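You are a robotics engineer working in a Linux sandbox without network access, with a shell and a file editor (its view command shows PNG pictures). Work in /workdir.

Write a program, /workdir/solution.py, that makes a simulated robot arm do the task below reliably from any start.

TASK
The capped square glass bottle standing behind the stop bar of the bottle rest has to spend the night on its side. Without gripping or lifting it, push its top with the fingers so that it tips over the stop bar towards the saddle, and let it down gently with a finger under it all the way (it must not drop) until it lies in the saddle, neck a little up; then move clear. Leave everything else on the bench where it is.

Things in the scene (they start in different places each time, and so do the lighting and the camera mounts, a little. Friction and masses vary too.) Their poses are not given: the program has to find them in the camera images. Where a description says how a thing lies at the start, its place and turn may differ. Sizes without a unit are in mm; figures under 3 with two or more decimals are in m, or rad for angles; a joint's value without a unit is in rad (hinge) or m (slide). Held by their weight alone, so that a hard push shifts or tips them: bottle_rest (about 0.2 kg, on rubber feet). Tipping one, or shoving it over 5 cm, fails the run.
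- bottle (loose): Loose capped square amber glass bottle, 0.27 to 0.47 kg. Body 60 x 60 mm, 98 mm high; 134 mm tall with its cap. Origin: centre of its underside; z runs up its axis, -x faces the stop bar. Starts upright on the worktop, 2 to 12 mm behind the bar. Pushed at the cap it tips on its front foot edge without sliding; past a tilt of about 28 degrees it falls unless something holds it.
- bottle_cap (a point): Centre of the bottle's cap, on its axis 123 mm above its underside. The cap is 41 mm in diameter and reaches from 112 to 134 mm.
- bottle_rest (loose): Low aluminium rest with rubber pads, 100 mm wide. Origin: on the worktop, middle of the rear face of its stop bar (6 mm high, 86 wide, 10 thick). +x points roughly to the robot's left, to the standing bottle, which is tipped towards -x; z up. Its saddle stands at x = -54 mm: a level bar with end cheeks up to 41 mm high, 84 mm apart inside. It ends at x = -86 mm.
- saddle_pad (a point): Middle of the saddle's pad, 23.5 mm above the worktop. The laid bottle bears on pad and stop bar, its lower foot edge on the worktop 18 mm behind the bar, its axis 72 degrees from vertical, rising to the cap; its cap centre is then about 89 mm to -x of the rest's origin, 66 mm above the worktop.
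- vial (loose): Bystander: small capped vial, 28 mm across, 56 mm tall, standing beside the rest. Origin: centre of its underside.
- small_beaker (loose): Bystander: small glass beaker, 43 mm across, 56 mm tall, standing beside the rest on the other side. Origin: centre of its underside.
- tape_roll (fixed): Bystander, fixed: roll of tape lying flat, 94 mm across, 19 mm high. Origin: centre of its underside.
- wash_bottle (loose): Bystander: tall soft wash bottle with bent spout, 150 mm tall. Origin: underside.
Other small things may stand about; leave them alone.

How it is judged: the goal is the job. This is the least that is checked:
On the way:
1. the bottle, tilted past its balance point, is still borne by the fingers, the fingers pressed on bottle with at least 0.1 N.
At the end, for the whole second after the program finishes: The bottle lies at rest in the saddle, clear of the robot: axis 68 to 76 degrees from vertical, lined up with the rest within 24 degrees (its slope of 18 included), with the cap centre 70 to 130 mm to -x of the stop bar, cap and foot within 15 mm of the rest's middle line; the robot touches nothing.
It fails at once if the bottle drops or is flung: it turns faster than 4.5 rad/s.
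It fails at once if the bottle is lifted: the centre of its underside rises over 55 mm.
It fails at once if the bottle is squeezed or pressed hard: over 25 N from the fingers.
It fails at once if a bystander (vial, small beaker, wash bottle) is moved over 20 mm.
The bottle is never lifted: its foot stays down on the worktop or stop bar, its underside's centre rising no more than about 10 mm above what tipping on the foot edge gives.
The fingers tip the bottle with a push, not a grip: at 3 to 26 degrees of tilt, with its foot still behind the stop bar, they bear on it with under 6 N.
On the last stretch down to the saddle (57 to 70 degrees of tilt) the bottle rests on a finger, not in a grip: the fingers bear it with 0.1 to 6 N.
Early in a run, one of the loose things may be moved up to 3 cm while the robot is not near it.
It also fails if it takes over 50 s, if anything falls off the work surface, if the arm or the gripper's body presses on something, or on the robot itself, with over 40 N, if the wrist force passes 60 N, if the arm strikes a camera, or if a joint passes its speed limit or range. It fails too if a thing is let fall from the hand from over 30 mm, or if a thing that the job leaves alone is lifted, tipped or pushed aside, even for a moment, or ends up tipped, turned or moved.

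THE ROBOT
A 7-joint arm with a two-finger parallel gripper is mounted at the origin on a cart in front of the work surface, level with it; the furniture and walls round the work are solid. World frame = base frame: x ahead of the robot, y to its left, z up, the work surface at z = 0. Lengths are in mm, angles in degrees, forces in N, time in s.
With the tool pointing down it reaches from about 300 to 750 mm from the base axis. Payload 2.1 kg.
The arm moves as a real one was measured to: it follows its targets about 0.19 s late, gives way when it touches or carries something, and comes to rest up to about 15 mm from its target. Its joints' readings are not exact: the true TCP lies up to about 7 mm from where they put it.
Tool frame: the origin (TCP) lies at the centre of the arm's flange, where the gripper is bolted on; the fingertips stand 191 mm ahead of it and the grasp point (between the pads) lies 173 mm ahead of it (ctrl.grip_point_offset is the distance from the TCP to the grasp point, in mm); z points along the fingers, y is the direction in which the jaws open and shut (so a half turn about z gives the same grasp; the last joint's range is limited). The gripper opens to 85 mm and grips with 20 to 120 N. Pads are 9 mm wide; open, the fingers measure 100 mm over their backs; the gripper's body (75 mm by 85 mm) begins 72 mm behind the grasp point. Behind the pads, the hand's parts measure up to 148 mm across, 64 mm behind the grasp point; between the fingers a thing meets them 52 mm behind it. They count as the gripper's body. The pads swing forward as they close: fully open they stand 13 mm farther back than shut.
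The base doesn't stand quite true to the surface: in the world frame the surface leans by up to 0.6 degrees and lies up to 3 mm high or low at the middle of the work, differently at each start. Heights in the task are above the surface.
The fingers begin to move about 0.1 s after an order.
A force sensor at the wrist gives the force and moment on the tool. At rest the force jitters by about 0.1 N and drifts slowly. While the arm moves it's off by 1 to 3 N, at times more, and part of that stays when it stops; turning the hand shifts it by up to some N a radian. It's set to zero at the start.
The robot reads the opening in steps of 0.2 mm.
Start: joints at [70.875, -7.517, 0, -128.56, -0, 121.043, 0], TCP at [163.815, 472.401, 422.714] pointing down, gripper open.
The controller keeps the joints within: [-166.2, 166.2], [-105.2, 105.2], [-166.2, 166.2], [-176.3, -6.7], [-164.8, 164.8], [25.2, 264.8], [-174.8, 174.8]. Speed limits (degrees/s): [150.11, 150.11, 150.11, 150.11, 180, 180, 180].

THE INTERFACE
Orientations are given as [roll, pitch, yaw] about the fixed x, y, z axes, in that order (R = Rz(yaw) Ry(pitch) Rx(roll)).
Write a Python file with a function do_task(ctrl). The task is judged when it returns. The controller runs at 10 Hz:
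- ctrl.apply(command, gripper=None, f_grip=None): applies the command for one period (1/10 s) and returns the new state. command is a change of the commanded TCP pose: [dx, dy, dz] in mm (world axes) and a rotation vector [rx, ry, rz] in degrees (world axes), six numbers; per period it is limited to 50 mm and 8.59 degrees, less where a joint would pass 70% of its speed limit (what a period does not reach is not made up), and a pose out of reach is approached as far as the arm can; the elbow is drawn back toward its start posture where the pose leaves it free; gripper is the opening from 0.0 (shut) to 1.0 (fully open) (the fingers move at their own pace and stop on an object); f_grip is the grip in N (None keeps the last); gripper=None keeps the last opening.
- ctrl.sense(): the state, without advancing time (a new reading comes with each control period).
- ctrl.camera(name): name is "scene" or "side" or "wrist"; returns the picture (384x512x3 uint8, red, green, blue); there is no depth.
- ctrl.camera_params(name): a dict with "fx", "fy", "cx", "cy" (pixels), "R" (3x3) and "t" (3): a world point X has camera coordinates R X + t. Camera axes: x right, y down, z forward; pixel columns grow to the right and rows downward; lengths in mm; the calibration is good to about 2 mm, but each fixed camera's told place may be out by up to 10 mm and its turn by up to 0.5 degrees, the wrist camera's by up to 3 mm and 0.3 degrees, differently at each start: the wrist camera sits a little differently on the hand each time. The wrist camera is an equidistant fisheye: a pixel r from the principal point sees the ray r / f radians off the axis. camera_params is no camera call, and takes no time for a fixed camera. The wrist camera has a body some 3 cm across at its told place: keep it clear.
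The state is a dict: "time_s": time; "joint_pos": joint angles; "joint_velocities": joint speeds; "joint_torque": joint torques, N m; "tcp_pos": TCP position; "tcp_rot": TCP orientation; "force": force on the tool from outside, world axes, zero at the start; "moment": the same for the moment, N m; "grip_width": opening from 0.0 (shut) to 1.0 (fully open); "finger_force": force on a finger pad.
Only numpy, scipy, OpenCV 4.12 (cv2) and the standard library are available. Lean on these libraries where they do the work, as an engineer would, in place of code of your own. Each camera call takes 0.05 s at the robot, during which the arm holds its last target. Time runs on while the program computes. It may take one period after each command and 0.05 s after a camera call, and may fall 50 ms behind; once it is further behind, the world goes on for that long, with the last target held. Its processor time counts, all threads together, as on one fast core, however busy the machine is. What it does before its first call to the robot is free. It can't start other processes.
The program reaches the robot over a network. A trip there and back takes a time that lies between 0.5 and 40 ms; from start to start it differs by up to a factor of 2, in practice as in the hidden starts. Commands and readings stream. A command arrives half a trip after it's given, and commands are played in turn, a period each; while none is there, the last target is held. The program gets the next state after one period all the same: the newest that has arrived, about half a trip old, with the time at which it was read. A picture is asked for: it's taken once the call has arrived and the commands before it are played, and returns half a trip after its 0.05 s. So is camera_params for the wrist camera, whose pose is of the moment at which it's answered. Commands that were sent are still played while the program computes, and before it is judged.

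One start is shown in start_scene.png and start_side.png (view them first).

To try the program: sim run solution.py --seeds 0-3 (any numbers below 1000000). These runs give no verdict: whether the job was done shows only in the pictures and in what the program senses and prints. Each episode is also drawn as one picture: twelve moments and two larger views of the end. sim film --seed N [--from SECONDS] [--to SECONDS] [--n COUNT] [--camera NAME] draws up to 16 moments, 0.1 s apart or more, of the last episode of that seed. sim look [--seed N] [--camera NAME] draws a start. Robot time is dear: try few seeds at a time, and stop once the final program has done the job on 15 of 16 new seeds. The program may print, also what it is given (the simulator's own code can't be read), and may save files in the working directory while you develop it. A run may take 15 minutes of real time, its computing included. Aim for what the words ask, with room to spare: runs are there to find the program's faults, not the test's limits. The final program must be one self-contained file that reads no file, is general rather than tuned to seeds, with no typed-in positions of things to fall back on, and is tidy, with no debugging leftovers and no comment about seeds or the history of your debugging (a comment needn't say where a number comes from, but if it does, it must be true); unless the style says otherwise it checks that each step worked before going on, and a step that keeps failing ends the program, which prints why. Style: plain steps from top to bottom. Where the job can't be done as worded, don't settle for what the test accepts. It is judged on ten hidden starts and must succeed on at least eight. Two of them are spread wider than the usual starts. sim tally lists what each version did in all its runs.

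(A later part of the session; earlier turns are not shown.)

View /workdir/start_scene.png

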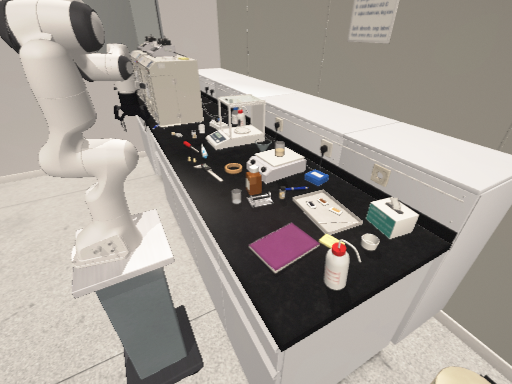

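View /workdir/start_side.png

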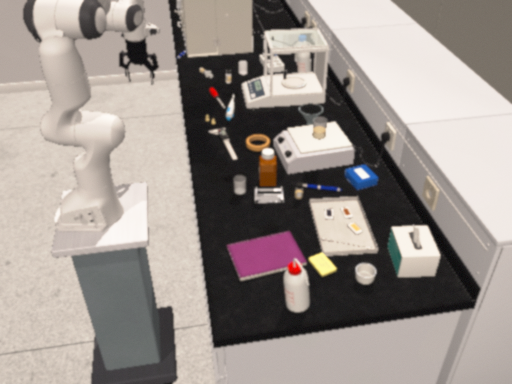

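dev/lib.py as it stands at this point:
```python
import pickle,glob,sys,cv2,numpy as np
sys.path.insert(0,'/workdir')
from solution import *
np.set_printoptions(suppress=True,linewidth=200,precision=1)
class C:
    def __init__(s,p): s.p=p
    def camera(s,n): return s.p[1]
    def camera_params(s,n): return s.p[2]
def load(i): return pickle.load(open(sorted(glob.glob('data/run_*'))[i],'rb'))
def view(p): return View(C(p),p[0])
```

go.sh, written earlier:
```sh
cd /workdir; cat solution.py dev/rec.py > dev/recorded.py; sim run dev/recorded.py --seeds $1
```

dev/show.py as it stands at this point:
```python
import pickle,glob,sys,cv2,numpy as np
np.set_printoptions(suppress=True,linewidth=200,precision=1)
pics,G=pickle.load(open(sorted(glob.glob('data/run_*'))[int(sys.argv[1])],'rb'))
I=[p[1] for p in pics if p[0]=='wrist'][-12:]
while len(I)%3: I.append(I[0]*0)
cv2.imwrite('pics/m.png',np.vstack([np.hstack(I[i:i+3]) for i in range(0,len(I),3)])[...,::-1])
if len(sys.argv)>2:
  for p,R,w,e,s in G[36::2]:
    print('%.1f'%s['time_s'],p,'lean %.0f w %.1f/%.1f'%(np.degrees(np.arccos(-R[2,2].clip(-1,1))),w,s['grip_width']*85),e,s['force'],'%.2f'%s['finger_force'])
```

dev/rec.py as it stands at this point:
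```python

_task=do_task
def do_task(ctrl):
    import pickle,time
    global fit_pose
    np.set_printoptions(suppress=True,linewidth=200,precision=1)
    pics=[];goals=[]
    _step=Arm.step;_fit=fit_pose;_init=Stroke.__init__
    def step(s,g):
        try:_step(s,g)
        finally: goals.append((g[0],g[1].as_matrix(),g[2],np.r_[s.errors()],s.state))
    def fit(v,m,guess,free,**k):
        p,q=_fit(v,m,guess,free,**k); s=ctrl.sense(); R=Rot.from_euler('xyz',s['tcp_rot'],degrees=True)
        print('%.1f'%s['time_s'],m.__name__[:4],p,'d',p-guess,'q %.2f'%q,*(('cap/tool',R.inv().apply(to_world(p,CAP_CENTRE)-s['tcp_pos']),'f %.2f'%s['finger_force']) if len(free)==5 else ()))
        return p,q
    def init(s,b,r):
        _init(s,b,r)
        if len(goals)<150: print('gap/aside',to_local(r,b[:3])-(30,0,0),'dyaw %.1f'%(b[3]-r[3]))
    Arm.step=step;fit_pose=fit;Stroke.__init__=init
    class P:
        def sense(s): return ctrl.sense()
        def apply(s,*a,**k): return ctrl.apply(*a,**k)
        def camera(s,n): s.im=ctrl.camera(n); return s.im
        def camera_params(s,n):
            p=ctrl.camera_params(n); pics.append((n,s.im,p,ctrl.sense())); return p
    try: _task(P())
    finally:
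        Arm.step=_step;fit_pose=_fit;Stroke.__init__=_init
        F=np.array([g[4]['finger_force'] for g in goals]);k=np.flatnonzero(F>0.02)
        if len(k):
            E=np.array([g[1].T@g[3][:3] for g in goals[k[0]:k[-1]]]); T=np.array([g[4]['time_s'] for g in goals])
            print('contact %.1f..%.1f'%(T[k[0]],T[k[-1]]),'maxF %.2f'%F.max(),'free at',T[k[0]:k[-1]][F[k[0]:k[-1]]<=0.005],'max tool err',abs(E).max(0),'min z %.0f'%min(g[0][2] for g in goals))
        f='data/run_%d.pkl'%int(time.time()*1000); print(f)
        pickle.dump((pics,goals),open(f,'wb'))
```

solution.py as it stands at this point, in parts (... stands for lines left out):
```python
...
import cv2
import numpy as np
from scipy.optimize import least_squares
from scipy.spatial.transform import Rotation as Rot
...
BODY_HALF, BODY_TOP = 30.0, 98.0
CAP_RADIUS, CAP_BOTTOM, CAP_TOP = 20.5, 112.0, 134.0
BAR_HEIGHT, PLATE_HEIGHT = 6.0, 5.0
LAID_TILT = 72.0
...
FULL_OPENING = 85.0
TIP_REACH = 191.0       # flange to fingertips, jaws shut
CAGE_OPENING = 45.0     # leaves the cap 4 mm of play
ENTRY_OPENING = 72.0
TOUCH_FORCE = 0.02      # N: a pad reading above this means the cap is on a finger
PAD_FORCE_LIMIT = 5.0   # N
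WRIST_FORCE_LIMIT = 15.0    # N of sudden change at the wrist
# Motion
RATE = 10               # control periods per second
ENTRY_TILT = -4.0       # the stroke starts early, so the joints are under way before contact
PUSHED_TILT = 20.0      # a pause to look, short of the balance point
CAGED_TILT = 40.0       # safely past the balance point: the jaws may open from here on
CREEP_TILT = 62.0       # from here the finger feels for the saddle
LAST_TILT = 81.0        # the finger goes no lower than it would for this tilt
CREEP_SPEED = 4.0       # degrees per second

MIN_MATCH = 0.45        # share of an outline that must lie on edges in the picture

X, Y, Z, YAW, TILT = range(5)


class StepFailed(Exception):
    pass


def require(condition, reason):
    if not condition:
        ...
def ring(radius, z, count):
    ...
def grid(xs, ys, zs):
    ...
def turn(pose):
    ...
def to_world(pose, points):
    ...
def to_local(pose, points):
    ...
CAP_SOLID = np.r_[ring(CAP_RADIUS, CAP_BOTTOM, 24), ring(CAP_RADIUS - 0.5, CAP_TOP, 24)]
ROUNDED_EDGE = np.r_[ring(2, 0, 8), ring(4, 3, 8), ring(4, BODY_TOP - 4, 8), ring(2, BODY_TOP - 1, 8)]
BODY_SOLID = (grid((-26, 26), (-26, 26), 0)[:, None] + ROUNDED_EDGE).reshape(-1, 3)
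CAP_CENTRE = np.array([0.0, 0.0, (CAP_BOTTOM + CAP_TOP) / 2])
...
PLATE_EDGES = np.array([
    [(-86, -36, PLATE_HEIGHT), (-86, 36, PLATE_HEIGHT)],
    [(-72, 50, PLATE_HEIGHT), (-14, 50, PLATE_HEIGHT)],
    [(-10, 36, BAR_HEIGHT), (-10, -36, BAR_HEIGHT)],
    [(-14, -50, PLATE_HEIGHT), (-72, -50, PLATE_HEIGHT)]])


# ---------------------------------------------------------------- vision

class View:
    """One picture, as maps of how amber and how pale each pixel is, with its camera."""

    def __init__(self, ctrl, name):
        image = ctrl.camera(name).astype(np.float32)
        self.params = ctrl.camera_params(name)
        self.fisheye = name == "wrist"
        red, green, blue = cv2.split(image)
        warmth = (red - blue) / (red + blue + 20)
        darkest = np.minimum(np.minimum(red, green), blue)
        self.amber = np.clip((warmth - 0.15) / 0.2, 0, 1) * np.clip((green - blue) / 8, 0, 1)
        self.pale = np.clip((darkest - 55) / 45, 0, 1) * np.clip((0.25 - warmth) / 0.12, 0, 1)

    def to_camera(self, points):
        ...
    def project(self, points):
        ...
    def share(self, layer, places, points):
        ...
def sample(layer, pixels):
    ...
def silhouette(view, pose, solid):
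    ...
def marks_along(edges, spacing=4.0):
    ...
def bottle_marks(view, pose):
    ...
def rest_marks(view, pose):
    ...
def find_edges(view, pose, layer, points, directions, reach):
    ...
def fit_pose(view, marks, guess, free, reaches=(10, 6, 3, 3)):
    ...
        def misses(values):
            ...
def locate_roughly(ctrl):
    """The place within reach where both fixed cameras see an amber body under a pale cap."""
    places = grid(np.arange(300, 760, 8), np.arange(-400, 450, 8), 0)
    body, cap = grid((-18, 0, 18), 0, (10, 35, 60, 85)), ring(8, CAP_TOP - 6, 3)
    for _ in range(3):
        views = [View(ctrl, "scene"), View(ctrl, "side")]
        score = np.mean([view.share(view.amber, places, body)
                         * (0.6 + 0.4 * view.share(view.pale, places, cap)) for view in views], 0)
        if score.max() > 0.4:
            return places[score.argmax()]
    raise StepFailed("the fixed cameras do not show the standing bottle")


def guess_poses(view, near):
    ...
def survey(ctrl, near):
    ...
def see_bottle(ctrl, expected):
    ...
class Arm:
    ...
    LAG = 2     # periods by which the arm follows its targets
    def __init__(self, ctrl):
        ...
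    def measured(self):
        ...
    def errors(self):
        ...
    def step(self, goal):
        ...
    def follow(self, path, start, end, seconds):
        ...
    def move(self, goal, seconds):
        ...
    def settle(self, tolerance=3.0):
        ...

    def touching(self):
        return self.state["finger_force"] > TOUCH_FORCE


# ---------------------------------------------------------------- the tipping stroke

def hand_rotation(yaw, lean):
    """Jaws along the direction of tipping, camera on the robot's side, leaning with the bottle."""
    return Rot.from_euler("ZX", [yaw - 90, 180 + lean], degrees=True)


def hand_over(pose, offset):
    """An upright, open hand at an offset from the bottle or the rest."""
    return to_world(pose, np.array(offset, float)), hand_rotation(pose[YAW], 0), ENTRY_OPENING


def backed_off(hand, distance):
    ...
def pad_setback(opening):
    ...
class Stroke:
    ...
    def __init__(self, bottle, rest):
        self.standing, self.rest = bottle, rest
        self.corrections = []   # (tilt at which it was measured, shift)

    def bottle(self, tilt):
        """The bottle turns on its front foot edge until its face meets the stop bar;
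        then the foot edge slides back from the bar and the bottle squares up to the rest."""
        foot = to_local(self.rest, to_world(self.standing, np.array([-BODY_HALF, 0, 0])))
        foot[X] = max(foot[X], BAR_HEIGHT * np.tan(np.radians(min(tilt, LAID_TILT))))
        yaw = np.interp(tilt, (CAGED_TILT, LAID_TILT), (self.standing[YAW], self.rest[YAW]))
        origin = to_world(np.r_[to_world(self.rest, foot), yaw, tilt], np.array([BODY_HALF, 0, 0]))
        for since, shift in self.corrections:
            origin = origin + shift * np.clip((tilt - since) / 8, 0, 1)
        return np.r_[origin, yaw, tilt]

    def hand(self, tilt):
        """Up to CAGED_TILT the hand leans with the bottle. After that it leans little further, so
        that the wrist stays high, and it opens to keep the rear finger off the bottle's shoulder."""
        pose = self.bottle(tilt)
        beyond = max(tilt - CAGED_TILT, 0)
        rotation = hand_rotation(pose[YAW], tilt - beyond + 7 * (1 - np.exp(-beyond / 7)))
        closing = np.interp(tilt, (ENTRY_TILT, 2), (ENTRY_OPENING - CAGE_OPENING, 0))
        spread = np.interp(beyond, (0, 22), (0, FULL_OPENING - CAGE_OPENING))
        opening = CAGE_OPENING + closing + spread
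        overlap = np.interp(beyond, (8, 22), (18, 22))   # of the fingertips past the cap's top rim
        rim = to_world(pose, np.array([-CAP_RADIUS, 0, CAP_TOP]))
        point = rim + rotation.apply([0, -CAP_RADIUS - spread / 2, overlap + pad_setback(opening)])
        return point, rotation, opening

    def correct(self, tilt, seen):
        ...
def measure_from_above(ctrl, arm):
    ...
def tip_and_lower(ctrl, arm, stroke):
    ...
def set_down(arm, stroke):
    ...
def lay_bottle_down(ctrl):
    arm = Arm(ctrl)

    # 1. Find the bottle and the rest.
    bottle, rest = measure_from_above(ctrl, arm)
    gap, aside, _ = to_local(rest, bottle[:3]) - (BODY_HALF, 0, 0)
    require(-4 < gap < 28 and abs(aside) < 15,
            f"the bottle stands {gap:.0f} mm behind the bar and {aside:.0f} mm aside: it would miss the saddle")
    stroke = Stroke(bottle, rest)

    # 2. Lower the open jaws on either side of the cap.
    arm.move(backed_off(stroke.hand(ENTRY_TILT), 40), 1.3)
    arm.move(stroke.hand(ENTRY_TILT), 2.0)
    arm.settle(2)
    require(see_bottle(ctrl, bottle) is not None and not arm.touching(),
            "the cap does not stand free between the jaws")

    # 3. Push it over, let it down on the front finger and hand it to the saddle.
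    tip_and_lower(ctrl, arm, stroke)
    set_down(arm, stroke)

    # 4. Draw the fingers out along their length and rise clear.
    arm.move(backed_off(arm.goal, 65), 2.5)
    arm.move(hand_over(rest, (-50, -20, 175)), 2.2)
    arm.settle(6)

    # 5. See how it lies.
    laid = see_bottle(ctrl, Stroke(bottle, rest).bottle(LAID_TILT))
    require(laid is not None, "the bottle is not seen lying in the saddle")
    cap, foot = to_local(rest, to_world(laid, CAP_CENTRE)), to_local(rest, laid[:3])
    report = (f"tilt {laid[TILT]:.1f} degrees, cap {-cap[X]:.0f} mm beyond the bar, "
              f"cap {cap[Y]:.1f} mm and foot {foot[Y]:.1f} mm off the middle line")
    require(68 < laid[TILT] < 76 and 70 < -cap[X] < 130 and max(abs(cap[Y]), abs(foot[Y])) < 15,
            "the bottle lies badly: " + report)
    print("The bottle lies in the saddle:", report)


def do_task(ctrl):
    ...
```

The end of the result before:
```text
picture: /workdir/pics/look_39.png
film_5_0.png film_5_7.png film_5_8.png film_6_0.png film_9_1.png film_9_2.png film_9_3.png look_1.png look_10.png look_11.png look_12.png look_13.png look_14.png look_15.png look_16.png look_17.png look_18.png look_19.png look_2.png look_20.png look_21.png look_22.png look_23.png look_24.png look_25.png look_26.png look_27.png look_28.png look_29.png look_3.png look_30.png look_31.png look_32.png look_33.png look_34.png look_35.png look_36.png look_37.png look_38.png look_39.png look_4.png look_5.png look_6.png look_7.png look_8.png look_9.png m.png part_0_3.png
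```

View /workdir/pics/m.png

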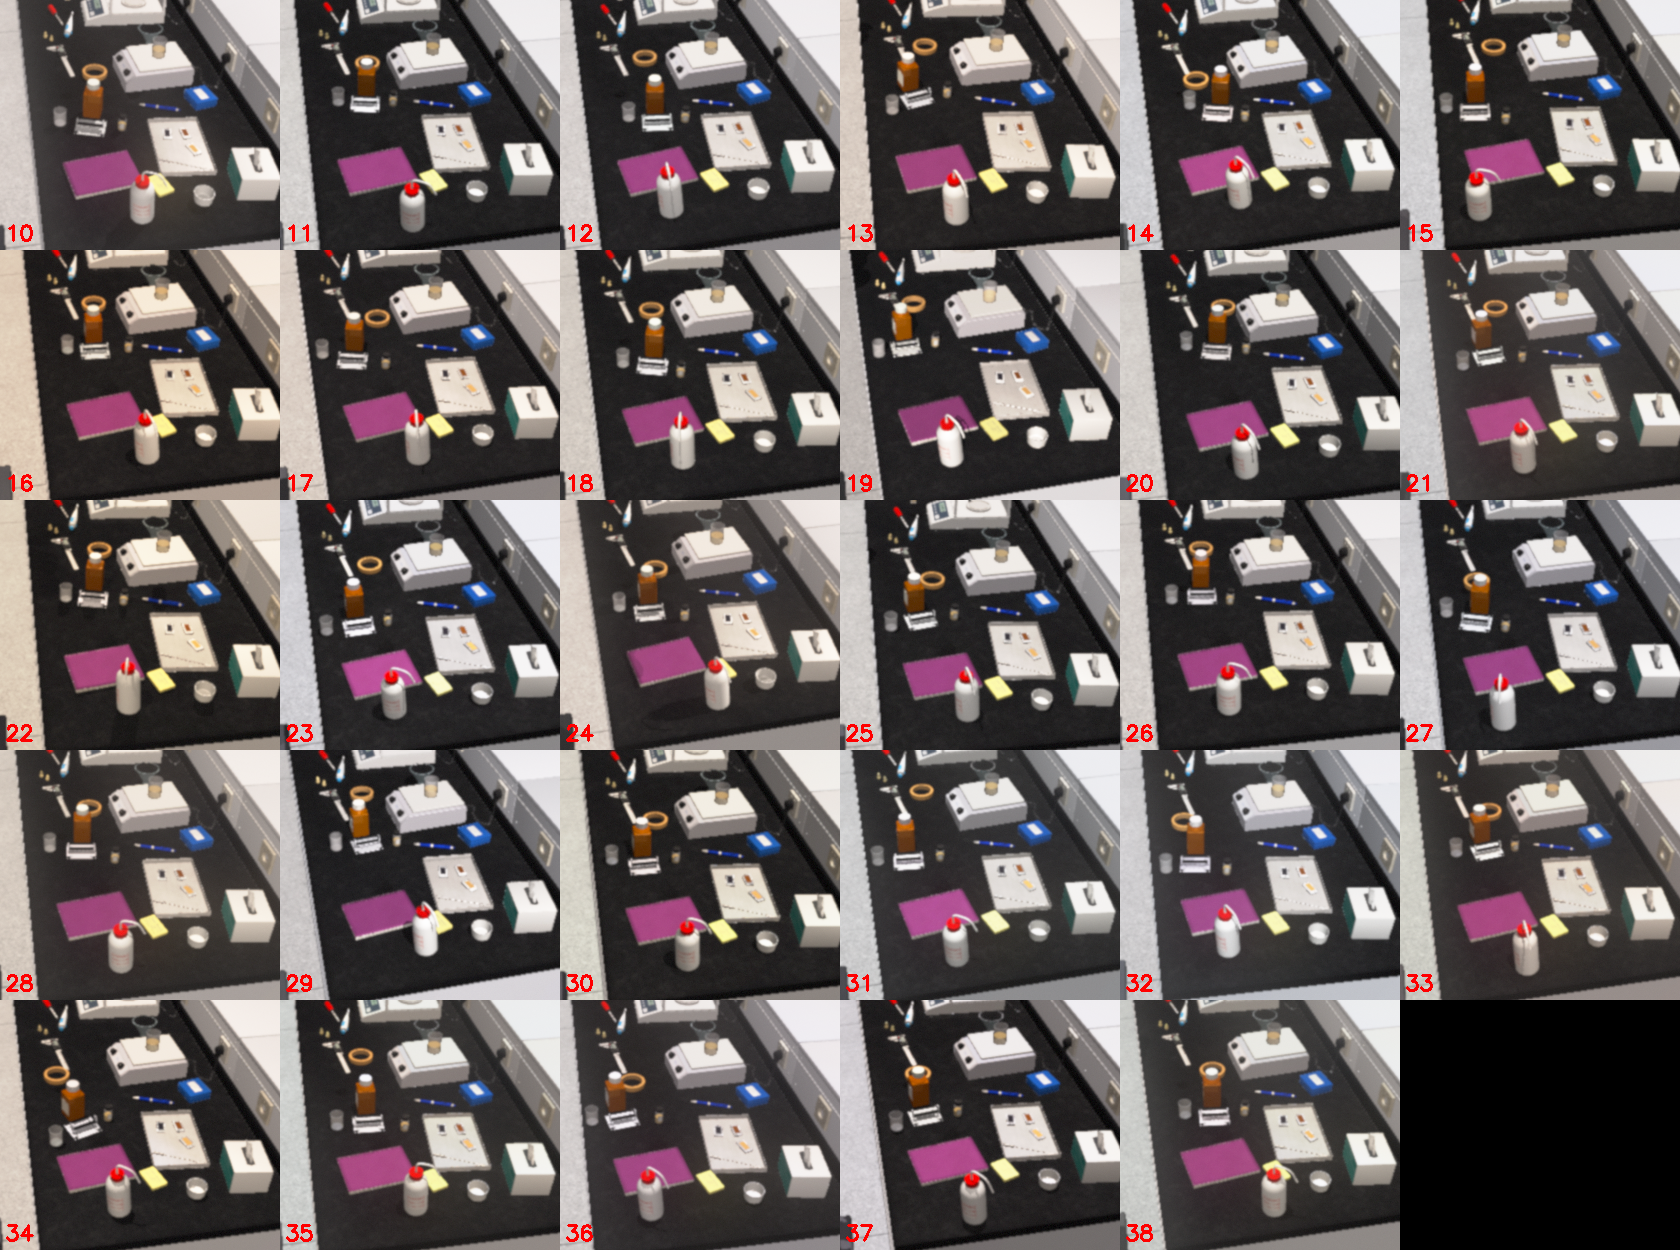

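```bash
cd /workdir; rm -f dev/list; for s in $(seq 10 39); do sim look --seed $s --camera wrist | cut -d' ' -f2 >> dev/list; done; python3 -c "
import cv2,numpy as np
I=[cv2.imread(f.strip()) for f in open('dev/list')]
for k,i in enumerate(I): print(k+10,np.percentile(i,[2,20,50,90],axis=(0,1)).astype(int).tolist())
I=[cv2.resize(i,(280,210)) for i in I]
for k,i in enumerate(I): cv2.putText(i,str(k+10),(5,200),0,.7,(0,0,255),2)
cv2.imwrite('pics/m.png',np.vstack([np.hstack(I[k:k+6]) for k in range(0,30,6)]))
"
```

View /workdir/pics/m.png

```text
10 [[9, 8, 8], [24, 24, 24], [155, 163, 166], [170, 179, 181]]
11 [[13, 12, 12], [30, 29, 30], [158, 158, 160], [198, 200, 203]]
12 [[10, 9, 8], [33, 31, 31], [188, 187, 184], [206, 205, 202]]
13 [[16, 15, 15], [34, 33, 34], [176, 178, 177], [192, 194, 193]]
14 [[12, 10, 10], [29, 29, 29], [155, 160, 162], [170, 174, 176]]
15 [[15, 14, 14], [37, 37, 37], [172, 170, 166], [187, 185, 182]]
16 [[15, 13, 13], [34, 34, 34], [175, 174, 170], [191, 188, 185]]
17 [[10, 9, 9], [28, 28, 29], [169, 179, 178], [189, 201, 195]]
18 [[9, 8, 7], [25, 26, 26], [157, 164, 166], [172, 179, 181]]
19 [[12, 10, 10], [32, 31, 31], [182, 186, 186], [198, 201, 201]]
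20 [[16, 14, 14], [31, 31, 30], [154, 158, 159], [169, 173, 174]]
21 [[10, 8, 7], [33, 32, 32], [183, 183, 183], [206, 208, 206]]
22 [[6, 4, 5], [29, 28, 28], [174, 170, 165], [190, 187, 183]]
23 [[12, 12, 11], [27, 27, 28], [170, 179, 183], [186, 196, 201]]
24 [[6, 5, 5], [33, 32, 32], [180, 178, 175], [197, 195, 192]]
25 [[10, 7, 8], [27, 27, 27], [155, 158, 159], [187, 193, 195]]
26 [[10, 8, 8], [30, 29, 29], [182, 183, 182], [198, 199, 197]]
27 [[11, 8, 9], [32, 30, 31], [185, 184, 183], [204, 204, 201]]
28 [[10, 9, 8], [30, 29, 29], [181, 179, 176], [201, 200, 199]]
29 [[6, 5, 5], [23, 22, 23], [154, 160, 162], [169, 175, 178]]
30 [[13, 11, 10], [31, 30, 30], [181, 181, 177], [197, 198, 196]]
31 [[6, 5, 5], [28, 27, 28], [161, 165, 166], [192, 197, 192]]
32 [[9, 7, 7], [36, 36, 35], [186, 185, 183], [203, 202, 199]]
33 [[9, 8, 8], [31, 30, 30], [174, 176, 176], [194, 195, 194]]
34 [[9, 8, 8], [30, 31, 31], [179, 181, 178], [196, 198, 193]]
35 [[4, 4, 3], [24, 24, 24], [161, 168, 164], [177, 183, 180]]
36 [[11, 10, 9], [34, 34, 35], [185, 185, 181], [206, 202, 198]]
37 [[6, 5, 5], [27, 26, 26], [170, 168, 165], [187, 185, 182]]
38 [[13, 12, 11], [38, 37, 37], [188, 186, 182], [203, 201, 197]]
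39 [[8, 6, 7], [28, 27, 28], [177, 173, 170], [194, 191, 188]]
```

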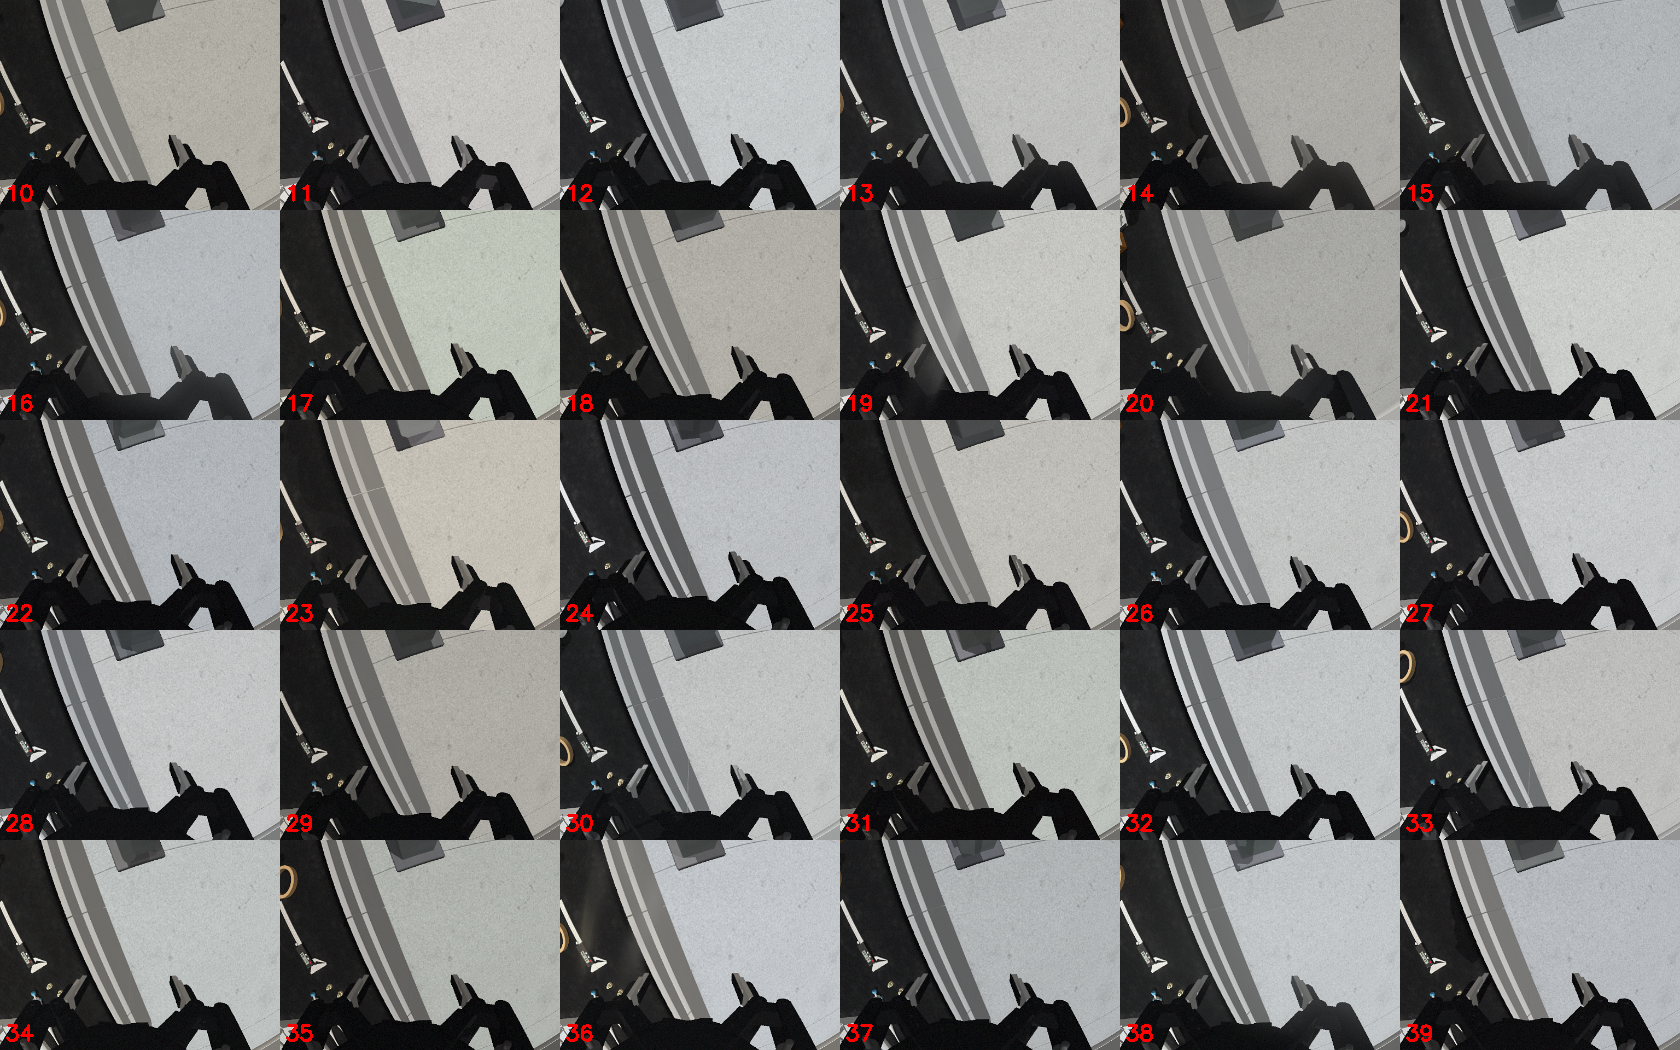

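```bash
cd /workdir; python3 - <<'E'
s=open('solution.py').read()
s=s.replace("image = ctrl.camera(name).astype(np.float32)","image = without_haze(ctrl.camera(name).astype(np.float32))")
s=s.replace('''class View:
''','''def without_haze(image):
    """Take off the glare that lifts the black worktop above its usual level."""
    small = cv2.resize(image, None, fx=1 / 8, fy=1 / 8, interpolation=cv2.INTER_AREA)
    background = cv2.blur(cv2.morphologyEx(small, cv2.MORPH_OPEN, np.ones((17, 17))), (3, 3))
    haze = np.clip(background - 30, 0, 50)
    return np.maximum(image - cv2.resize(haze, image.shape[1::-1]), 0)


class View:
''')
s=s.replace('''        if score.max() > 0.4:''','''        if score.max() > 0.35:''')
open('solution.py','w').write(s)
E
bash dev/go.sh 13,20,25,35,36; cat > dev/c.py <<'E'
from lib import *
n=int(sys.argv[1]);rows=[]
for i in range(-n,0):
    pics,G=load(i)
    W=[p for p in pics if p[0]=='wrist']; v=view(W[1])
    views=[view(p) for p in pics[:2]]
    places = grid(np.arange(300, 760, 8), np.arange(-400, 450, 8), 0)
    body, cap = grid((-18, 0, 18), 0, (10, 35, 60, 85)), ring(8, CAP_TOP - 6, 3)
    sc=np.mean([w.share(w.amber, places, body)* (0.6 + 0.4 * w.share(w.pale, places, cap)) for w in views], 0)
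    b=places[sc.argmax()]; print(b,'%.2f %.2f'%(sc.max(),sc[np.linalg.norm(places-b,axis=1)>70].max()))
    J=np.array([g[4]['joint_pos'] for g in G]); print(J.min(0),J.max(0))
    L=(np.dstack([v.amber,v.pale,v.pale])*255).astype(np.uint8)
    rows.append(np.hstack([im[50:330,60:440] for im in (W[1][1],L,W[-3][1],W[-2][1],W[-1][1])]))
cv2.imwrite('pics/m.png',np.vstack(rows)[...,::-1])
E
python3 dev/c.py 5
```

View /workdir/pics/m.png

```text
seed 13: ran (35.66 s, 0.1 s of it while the program computed)
  peaks (forces smoothed over 0.04 s; joint_speed as a share of its limit): {'wrist_N': 1.44, 'joint_speed': 0.21}
  printed:
    4.1 bott [566.5   8.1   0.3  79.5   0. ] d [ 1.5  1.1  0.3 -2.5  0. ] q 0.78
    4.2 rest [564.9 -27.    0.3  82.2   0. ] d [1.9 2.1 0.  0.2 0. ] q 0.92
    6.2 bott [568.4   7.9   0.7  79.9   0. ] d [ 4.9 -0.2  0.7 -2.1  0. ] q 0.92
    6.2 rest [566.8 -27.    0.7  82.2   0. ] d [-3.6  2.3  0.   0.2  0. ] q 0.94
    gap/aside [4.8 3.1 0. ] dyaw -2.3
    10.1 bott [568.3   9.3   2.3  80.   -0.4] d [-0.1  1.4  1.6  0.1 -0.4] q 0.87 cap/tool [ -0.6   6.5 171.4] f 0.00
    16.1 bott [565.2   7.   10.8  81.2  18.2] d [-2.9  0.8 -0.2  1.3 -1.8] q 0.84 cap/tool [ -1.8  -3.7 181.7] f 0.23
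    21.1 bott [560.6   4.1  20.6  83.6  41.1] d [-4.1  2.3  0.9  3.8  1.1] q 0.90 cap/tool [  0.4   1.1 182. ] f 0.20
    34.4 bott [563.8  -0.7  31.2  83.5  71.8] d [-2.5 -1.8  1.9  1.3 -0.2] q 0.78 cap/tool [-25.9  37.3 298.1] f 0.00
    The bottle lies in the saddle: tilt 71.8 degrees, cap 91 mm beyond the bar, cap 3.8 mm and foot 6.5 mm off the middle line
    contact 11.9..27.9 maxF 0.59 free at [18.9 18.9 19.1] max tool err [3.6 2.2 1.5] min z 51
    data/run_1799218203803.pkl
seed 20: ran (35.04 s)
  peaks (forces smoothed over 0.04 s; joint_speed as a share of its limit): {'wrist_N': 1.08, 'joint_speed': 0.25}
  printed:
    4.2 bott [473.6 164.6   0.   94.7   0. ] d [0.6 0.6 0.  0.7 0. ] q 0.66
    4.2 rest [474.2 125.7   0.   92.8   0. ] d [-1.3 -2.4  0.  -1.2  0. ] q 0.92
    6.2 bott [475.7 165.2  -1.9  96.9   0. ] d [ 2.1  0.6 -1.9  6.9  0. ] q 0.90
    6.2 rest [474.7 126.4  -1.9  92.8   0. ] d [ 1.1 -2.3  0.   2.8  0. ] q 0.80
    gap/aside [ 8.7 -2.9  0. ] dyaw 4.0
    10.0 bott [475.  165.7  -0.   95.4  -1.1] d [-0.7  0.5  1.8 -1.5 -1.1] q 0.90 cap/tool [ -0.8   5.9 170.9] f 0.00
    16.0 bott [472.9 162.4   8.2  95.6  18.5] d [-3.  -1.  -0.2 -1.3 -1.5] q 0.83 cap/tool [ -3.7  -2.1 181.7] f 0.16
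    21.0 bott [470.6 157.1  17.   96.2  41. ] d [-2.4 -0.7 -0.4 -0.7  1. ] q 0.84 cap/tool [ -3.9   3.  181.4] f 0.19
    33.7 bott [475.1 151.3  28.8  91.2  70.8] d [-3.3 -3.   2.1 -1.6 -1.2] q 0.74 cap/tool [-24.3  39.  296.4] f 0.00
    The bottle lies in the saddle: tilt 70.8 degrees, cap 91 mm beyond the bar, cap 1.7 mm and foot -1.6 mm off the middle line
    contact 11.8..27.3 maxF 0.54 free at [18.1 18.2 18.3] max tool err [3.7 2.5 3.3] min z 54
    data/run_1799218198823.pkl
seed 25: ran (34.98 s, 0.15 s of it while the program computed)
  peaks (forces smoothed over 0.04 s; joint_speed as a share of its limit): {'wrist_N': 1.14, 'joint_speed': 0.21}
  printed:
    4.2 bott [516.5  17.    0.6  87.8   0. ] d [-2.5 -2.   0.6  1.8  0. ] q 0.68
    4.2 rest [511.7 -17.6   0.6  86.8   0. ] d [1.5 1.9 0.  0.8 0. ] q 0.92
    6.3 bott [518.2  17.4   0.9  89.4   0. ] d [-1.3  0.4  0.9  7.4  0. ] q 0.92
    6.3 rest [513.6 -17.1   0.9  86.3   0. ] d [-3.9  1.9  0.   4.3  0. ] q 0.94
    gap/aside [ 4.8 -2.3  0. ] dyaw 3.1
    10.1 bott [518.5  18.3   2.1  88.7  -1.1] d [ 0.3  0.9  1.2 -0.8 -1.1] q 0.92 cap/tool [  0.2   5.1 171.9] f 0.00
    16.1 bott [515.8  15.7   9.5  88.6  19.5] d [-2.4  0.1 -1.7 -0.8 -0.5] q 0.86 cap/tool [ -3.2  -0.4 183.1] f 0.08
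    21.1 bott [512.7  13.6  18.1  88.2  42.7] d [-2.8  2.4 -0.6 -1.2  2.7] q 0.88 cap/tool [ -5.4   5.  183.7] f 0.15
    33.6 bott [516.3   7.7  29.9  85.   71.2] d [-3.1 -2.6  0.4 -1.4 -0.8] q 0.76 cap/tool [-19.   38.  297.6] f 0.00
    The bottle lies in the saddle: tilt 71.2 degrees, cap 92 mm beyond the bar, cap 1.7 mm and foot -1.1 mm off the middle line
    contact 11.9..27.2 maxF 0.45 free at [18.5 18.6 18.7 18.8] max tool err [5.1 2.5 4. ] min z 55
    data/run_1799218201475.pkl
seed 35: ran (35.31 s, 0.11 s of it while the program computed)
  peaks (forces smoothed over 0.04 s; joint_speed as a share of its limit): {'wrist_N': 1.13, 'joint_speed': 0.27}
  printed:
    4.8 bott [483.  -35.8  -1.6 113.    0. ] d [-1.  -1.8 -1.6  3.   0. ] q 0.92
    4.8 rest [491.  -70.3  -1.6 109.9   0. ] d [ 2.1  3.4  0.  -0.1  0. ] q 0.94
    6.8 bott [484.3 -34.1  -1.3 113.2   0. ] d [-1.6 -1.3 -1.3  3.2  0. ] q 0.95
    6.9 rest [492.8 -68.9  -1.3 109.8   0. ] d [ 2.   3.6  0.  -0.2  0. ] q 0.92
    gap/aside [ 5.6 -3.8  0. ] dyaw 3.5
    10.7 bott [485.4 -32.4   0.1 112.6  -0.8] d [ 1.1  1.7  1.4 -0.6 -0.8] q 0.93 cap/tool [  1.3   5.7 171.4] f 0.00
    16.7 bott [482.5 -35.4   8.3 112.8  19.1] d [-2.6  0.4 -0.7 -0.4 -0.9] q 0.84 cap/tool [ -3.1  -3.  182.5] f 0.09
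    21.7 bott [481.6 -38.2  18.3 110.9  43. ] d [-3.2  3.   1.3 -2.3  3. ] q 0.88 cap/tool [ -6.7   2.9 183.6] f 0.15
    34.0 bott [486.  -42.1  27.5 108.3  71.8] d [-2.7 -1.2  0.3 -1.5 -0.2] q 0.78 cap/tool [-16.1  37.8 300. ] f 0.00
    The bottle lies in the saddle: tilt 71.8 degrees, cap 89 mm beyond the bar, cap 0.4 mm and foot -2.6 mm off the middle line
    contact 12.6..27.6 maxF 0.48 free at [19.2 19.3 19.4] max tool err [2.4 2.2 1.9] min z 56
    data/run_1799218197290.pkl
seed 36: ran (35.27 s, 0.1 s of it while the program computed)
  peaks (forces smoothed over 0.04 s; joint_speed as a share of its limit): {'wrist_N': 1.06, 'joint_speed': 0.19}
  printed:
    4.2 bott [526.    2.4   0.8  89.4   0. ] d [ 2.   1.4  0.8 -0.6  0. ] q 0.76
    4.2 rest [524.6 -38.8   0.8  88.2   0. ] d [ 3.6  2.2  0.  -1.8  0. ] q 0.94
    6.3 bott [527.8   2.2   1.   91.4   0. ] d [4.8 2.8 1.  1.4 0. ] q 0.90
    6.3 rest [526.  -39.    1.   88.3   0. ] d [ 3.   3.7  0.  -1.7  0. ] q 0.94
    gap/aside [11.2 -0.6  0. ] dyaw 3.1
    10.2 bott [528.2   3.8   1.8  90.5  -0.9] d [ 0.5  1.6  0.8 -0.9 -0.9] q 0.92 cap/tool [  0.5   4.9 171.9] f 0.00
    16.2 bott [525.1   1.2  10.3  91.7  18.7] d [-2.8  0.9 -1.   0.3 -1.3] q 0.88 cap/tool [ -2.8  -3.  182.7] f 0.11
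    21.2 bott [522.3  -4.   19.3  91.5  40.6] d [-3.   0.5  0.2  0.2  0.6] q 0.86 cap/tool [ -3.8   1.5 181.8] f 0.24
    34.0 bott [527.  -12.3  29.5  87.7  71.5] d [-2.  -1.   0.1 -0.7 -0.5] q 0.81 cap/tool [-19.8  35.6 299.3] f 0.00
    The bottle lies in the saddle: tilt 71.5 degrees, cap 90 mm beyond the bar, cap 1.2 mm and foot -0.2 mm off the middle line
    contact 11.9..27.5 maxF 0.49 free at [18.4 18.5 18.6] max tool err [3.6 2.5 3.6] min z 55
    data/run_1799218258710.pkl
seed 13 drawn, picture: /workdir/pics/film_14_13.png
seed 20 drawn, picture: /workdir/pics/film_14_20.png
seed 25 drawn, picture: /workdir/pics/film_14_25.png
seed 35 drawn, picture: /workdir/pics/film_14_35.png
seed 36 drawn, picture: /workdir/pics/film_14_36.png
5 run
[484. -40.   0.] 0.92 0.49
[ -40.8  -28.   -25.4 -149.6   -9.6   87.9  -57.1] [ 70.9  42.8  12.1 -83.2  22.6 143.2   1.7]
[476. 152.   0.] 1.00 0.42
[ -27.9  -17.2  -17.1 -140.8   -5.7  115.   -54.7] [  70.9   19.9   16.1 -128.5   51.2  139.2   19. ]
[516.  16.   0.] 1.00 0.43
[ -44.7  -22.5  -23.3 -145.1   -7.1  108.9  -51.9] [  70.9   27.4   14.4 -114.4   40.9  138.3    9.1]
[556.  -8.   0.] 1.00 0.54
[ -45.7  -21.2  -24.6 -143.8   -6.7  111.1  -47.4] [  70.9   32.    15.8 -108.9   43.3  135.2   16.2]
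[524.  -8.   0.] 1.00 0.41
[ -46.2  -23.3  -24.5 -145.7   -7.5  105.7  -50.7] [  70.9   31.2   14.7 -107.1   36.9  138.1    5.3]
```

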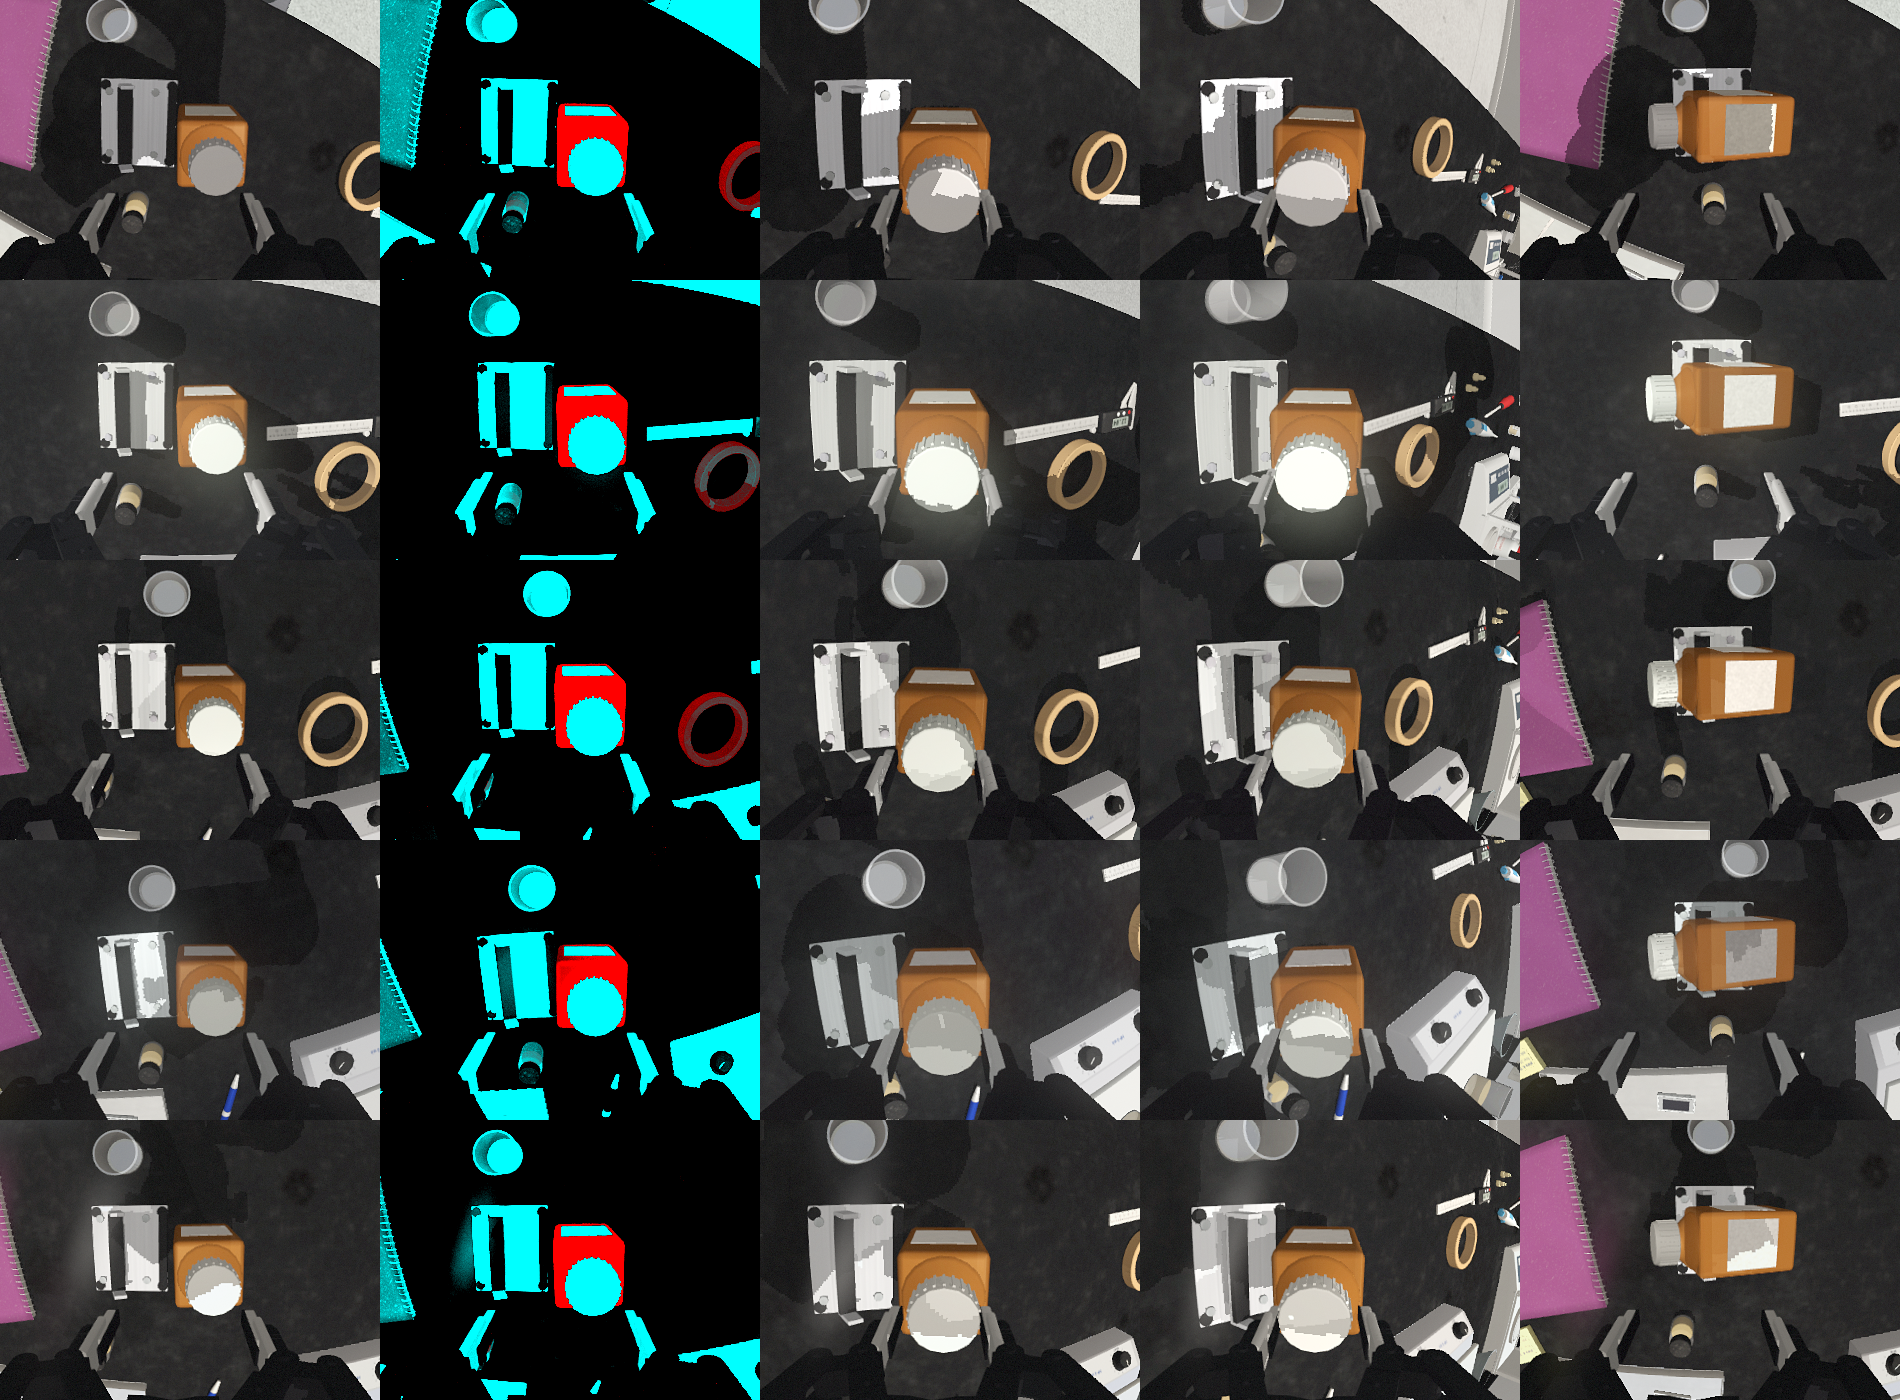

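```bash
cd /workdir; cat > dev/k.py <<'E'
from lib import *
DH=[(0,333,0),(0,0,-90),(0,316,90),(82.5,0,90),(-82.5,384,-90),(0,0,90),(88,107,90)]
def fk(q):
    T=np.eye(4)
    for (a,d,al),t in zip(DH,np.radians(q)):
        al=np.radians(al);c,s,ca,sa=np.cos(t),np.sin(t),np.cos(al),np.sin(al)
        T=T@np.array([[c,-s,0,a],[s*ca,c*ca,-sa,-d*sa],[s*sa,c*sa,ca,d*ca],[0,0,0,1]])
    return T
print(fk([70.875,-7.517,0,-128.56,0,121.043,0]))
def ik(p,R,q0):
    def f(q):
        T=fk(q);return np.r_[T[:3,3]-p,5*(Rot.from_matrix(T[:3,:3])*R.inv()).as_rotvec(degrees=True),.02*q[2]]
    r=least_squares(f,q0,bounds=([-166,-105,-166,-176,-164,25,-174],[166,105,166,-27,164,264,174]));return r.x,np.linalg.norm(r.fun[:6])
if __name__=='__main__':
  for x,y,yaw in[(484,-34,113),(540,-40,110),(590,-70,110),(590,50,110),(590,-70,90),(620,-100,118),(620,170,118),(450,170,62),(450,-100,62),(440,30,62),(440,170,118)]:
    b=np.array([x,y,0,yaw,0.]);r=np.r_[to_world(b,np.array([-37.,0,0])),yaw,0]
    o=[]
    for pitch in(0,15,25):
        q=np.array([0,0,0,-120,0,120,0.]);Q=[];E=0
        for h in [Stroke(b,r).hand(t) for t in(0,20,40,60,76)]+[backed_off(Stroke(b,r).hand(76),65)]:
            R=h[1]*Rot.from_euler('y',pitch,degrees=True)
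            q,e=ik(h[0]-R.apply([0,0,191]),R,q);Q.append(q);E=max(E,e)
        Q=np.array(Q);o.append('J4 %.0f..%.0f J6 %.0f..%.0f e%.0f'%(Q[:,3].min(),Q[:,3].max(),Q[:,5].min(),Q[:,5].max(),E))
    print(x,y,yaw,' | '.join(o))
E
python3 dev/k.py
```

```text
[[  0.3   0.9   0.  163.8]
 [  0.9  -0.3   0.  472.4]
 [  0.    0.   -1.  422.7]
 [  0.    0.    0.    1. ]]
484 -34 113 J4 -139..-76 J6 83..139 e0 | J4 -152..-93 J6 95..158 e0 | J4 -155..-103 J6 101..166 e0
540 -40 110 J4 -128..-59 J6 78..137 e0 | J4 -142..-83 J6 94..157 e0 | J4 -146..-94 J6 101..167 e0
590 -70 110 J4 -116..-27 J6 69..133 e25 | J4 -131..-59 J6 86..153 e0 | J4 -137..-77 J6 96..163 e0
590 50 110 J4 -117..-57 J6 81..133 e0 | J4 -133..-84 J6 99..156 e0 | J4 -140..-96 J6 107..170 e0
590 -70 90 J4 -116..-76 J6 91..133 e0 | J4 -133..-97 J6 107..157 e0 | J4 -141..-107 J6 114..174 e0
620 -100 118 J4 -109..-27 J6 70..130 e92 | J4 -122..-27 J6 75..148 e43 | J4 -127..-27 J6 80..156 e9
620 170 118 J4 -105..-27 J6 75..129 e4 | J4 -122..-74 J6 98..153 e0 | J4 -131..-88 J6 108..168 e0
450 170 62 J4 -163..-140 J6 133..154 e0 | J4 -176..-148 J6 151..231 e0 | J4 -176..-151 J6 153..256 e0
450 -100 62 J4 -146..-133 J6 113..140 e0 | J4 -158..-145 J6 123..161 e0 | J4 -162..-133 J6 174..235 e0
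440 30 62 J4 -156..-147 J6 122..145 e0 | J4 -167..-159 J6 130..168 e0 | J4 -169..-160 J6 164..236 e0
440 170 118 J4 -142..-106 J6 99..140 e0 | J4 -156..-120 J6 110..162 e0 | J4 -163..-128 J6 115..178 e0
```

```bash
cd /workdir; python3 - <<'E'
s=open('solution.py').read()
def rep(a,b):
    global s
    assert s.count(a)==1,a
    s=s.replace(a,b)
rep('''CREEP_SPEED = 4.0       # degrees per second
''','''CREEP_SPEED = 4.0       # degrees per second
WITHDRAWAL = 55.0       # how far the fingers are drawn out from under the cap
SHOULDER = np.array([0.0, 0.0, 333.0])
WRIST_SETBACK = 107.0   # wrist to flange
WRIST_REACH = 660.0     # shoulder to wrist, with the elbow still well bent
MAX_SLANT = 28
''')
rep('''def hand_rotation(yaw, lean):
    """Jaws along the direction of tipping, camera on the robot's side, leaning with the bottle."""
    return Rot.from_euler("ZX", [yaw - 90, 180 + lean], degrees=True)
''','''def hand_rotation(yaw, lean=0.0, slant=0.0):
    """Jaws along the direction of tipping, camera on the robot's side.

    The hand leans the way the bottle tips. A slant about the jaws' axis brings the wrist
    nearer to the robot and leaves the planes of the pads as they are.
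    """
    return Rot.from_euler("ZXY", [yaw - 90, 180 + lean, slant], degrees=True)
''')
rep("hand_rotation(pose[YAW], 0), ENTRY","hand_rotation(pose[YAW]), ENTRY")
rep('''        self.corrections = []   # (tilt at which it was measured, shift)
''','''        self.corrections = []   # (tilt at which it was measured, shift)
        self.slant = 0
        while self.slant < MAX_SLANT and self.farthest_reach() > WRIST_REACH:
            self.slant += 2

    def farthest_reach(self):
        wrist = backed_off(self.hand(LAST_TILT), WITHDRAWAL + TIP_REACH + WRIST_SETBACK)[0]
        return np.linalg.norm(wrist - SHOULDER)
''')
rep('''        foot[X] = max(foot[X], BAR_HEIGHT * np.tan(np.radians(min(tilt, LAID_TILT))))
        yaw = np.interp(tilt, (CAGED_TILT, LAID_TILT), (self.standing[YAW], self.rest[YAW]))
''','''        slide = BAR_HEIGHT * np.tan(np.radians(min(tilt, LAID_TILT))) - foot[X]
        foot[X] += max(slide, 0)
        yaw = np.interp(slide, (-2, 2), (self.standing[YAW], self.rest[YAW]))
''')
rep("tilt - beyond + 7 * (1 - np.exp(-beyond / 7)))","tilt - beyond + 7 * (1 - np.exp(-beyond / 7)), self.slant)")
rep('''    arm.move(backed_off(arm.goal, 65), 2.5)
    arm.move(hand_over(rest, (-50, -20, 175)), 2.2)''','''    arm.move(backed_off(arm.goal, WITHDRAWAL), 2.5)
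    arm.move(hand_over(rest, (-65, -20, 175)), 2.5)''')
rep("arm.move(backed_off(stroke.hand(ENTRY_TILT), 40), 1.3)","arm.move(backed_off(stroke.hand(ENTRY_TILT), 45), 2.0)")
rep("score.max() > 0.35","score.max() > 0.5")
open('solution.py','w').write(s)
E
sed -i "s/'dyaw %.1f'%(b\[3\]-r\[3\]))/'dyaw %.1f'%(b[3]-r[3]),'slant',s.slant)/" dev/rec.py
cat > dev/k2.py <<'E'
from k import *
for x,y,yaw in[(484,-34,113),(540,-40,110),(590,-70,110),(590,50,110),(590,-70,90),(530,50,90),(620,-100,118),(620,170,118),(450,170,62),(450,-100,62),(440,170,118)]:
    b=np.array([x,y,0,yaw,0.]);r=np.r_[to_world(b,np.array([-37.,0,0])),yaw,0];S=Stroke(b,r)
    q=np.array([0,0,0,-120,0,120,0.]);Q=[];E=0
    for h in [S.hand(t) for t in(-4,20,40,60,76)]+[backed_off(S.hand(76),55)]:
        q,e=ik(h[0]-h[1].apply([0,0,191]),h[1],q);Q.append(q);E=max(E,e)
    Q=np.array(Q);print(x,y,yaw,S.slant,round(S.farthest_reach()),Q.min(0),Q.max(0),round(E))
E
python3 dev/k2.py
```

```text
[[  0.3   0.9   0.  163.8]
 [  0.9  -0.3   0.  472.4]
 [  0.    0.   -1.  422.7]
 [  0.    0.    0.    1. ]]
484 -34 113 18 658 [ -35.4   -5.3   -0.  -155.1   18.5   98.5  -71.5] [ -2.1  36.1   0.  -98.9  42.5 167.1 -43.2] 0
540 -40 110 28 653 [ -36.2    3.2   -0.  -146.1   50.7  104.5  -77.4] [   2.3   38.1    0.  -100.4   60.1  174.5  -72.1] 0
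590 -70 110 28 711 [ -36.2    9.7   -0.  -137.3   49.6  100.2  -73.7] [ -2.5  46.7   0.  -84.4  52.6 171.1 -66.8] 0
590 50 110 26 655 [ -26.     9.4   -0.  -140.7   22.9  109.3  -68.6] [   8.3   39.2    0.  -100.1   58.8  176.   -35.1] 0
590 -70 90 16 655 [ -37.4   10.6   -0.  -133.2   -6.5  108.9  -60.9] [  -5.8   37.8    0.  -100.2   53.8  160.    -0.5] 0
530 50 90 0 614 [ -28.     8.7   -0.  -129.2   -5.8  106.5  -54.4] [   7.7   30.3    0.  -110.    46.2  137.2   12. ] 0
620 -100 118 28 793 [ -35.9   14.    -0.  -129.5   44.1   84.2  -83.2] [ -8.2  66.9   0.  -46.6  50.3 162.8 -59.1] 0
620 170 118 28 674 [ -13.8   15.9   -0.  -132.3   18.   111.7  -65.7] [ 18.1  43.2   0.  -94.8  62.3 176.3 -28.6] 0
450 170 62 0 323 [ -15.3  -11.8   -0.  -162.9   -3.7  133.5  -63.9] [  22.4    3.4    0.  -135.7   92.   154.1   53.1] 0
450 -100 62 0 504 [ -52.1   -4.6   -0.  -145.6   -5.9  114.3  -60. ] [ -10.    17.4    0.  -133.1   53.   139.6   22.5] 0
440 170 118 0 625 [ -12.2   -1.    -0.  -142.3   -6.4  100.1  -59.8] [  23.6   30.5    0.  -106.9   37.7  141.4    0.6] 0
```

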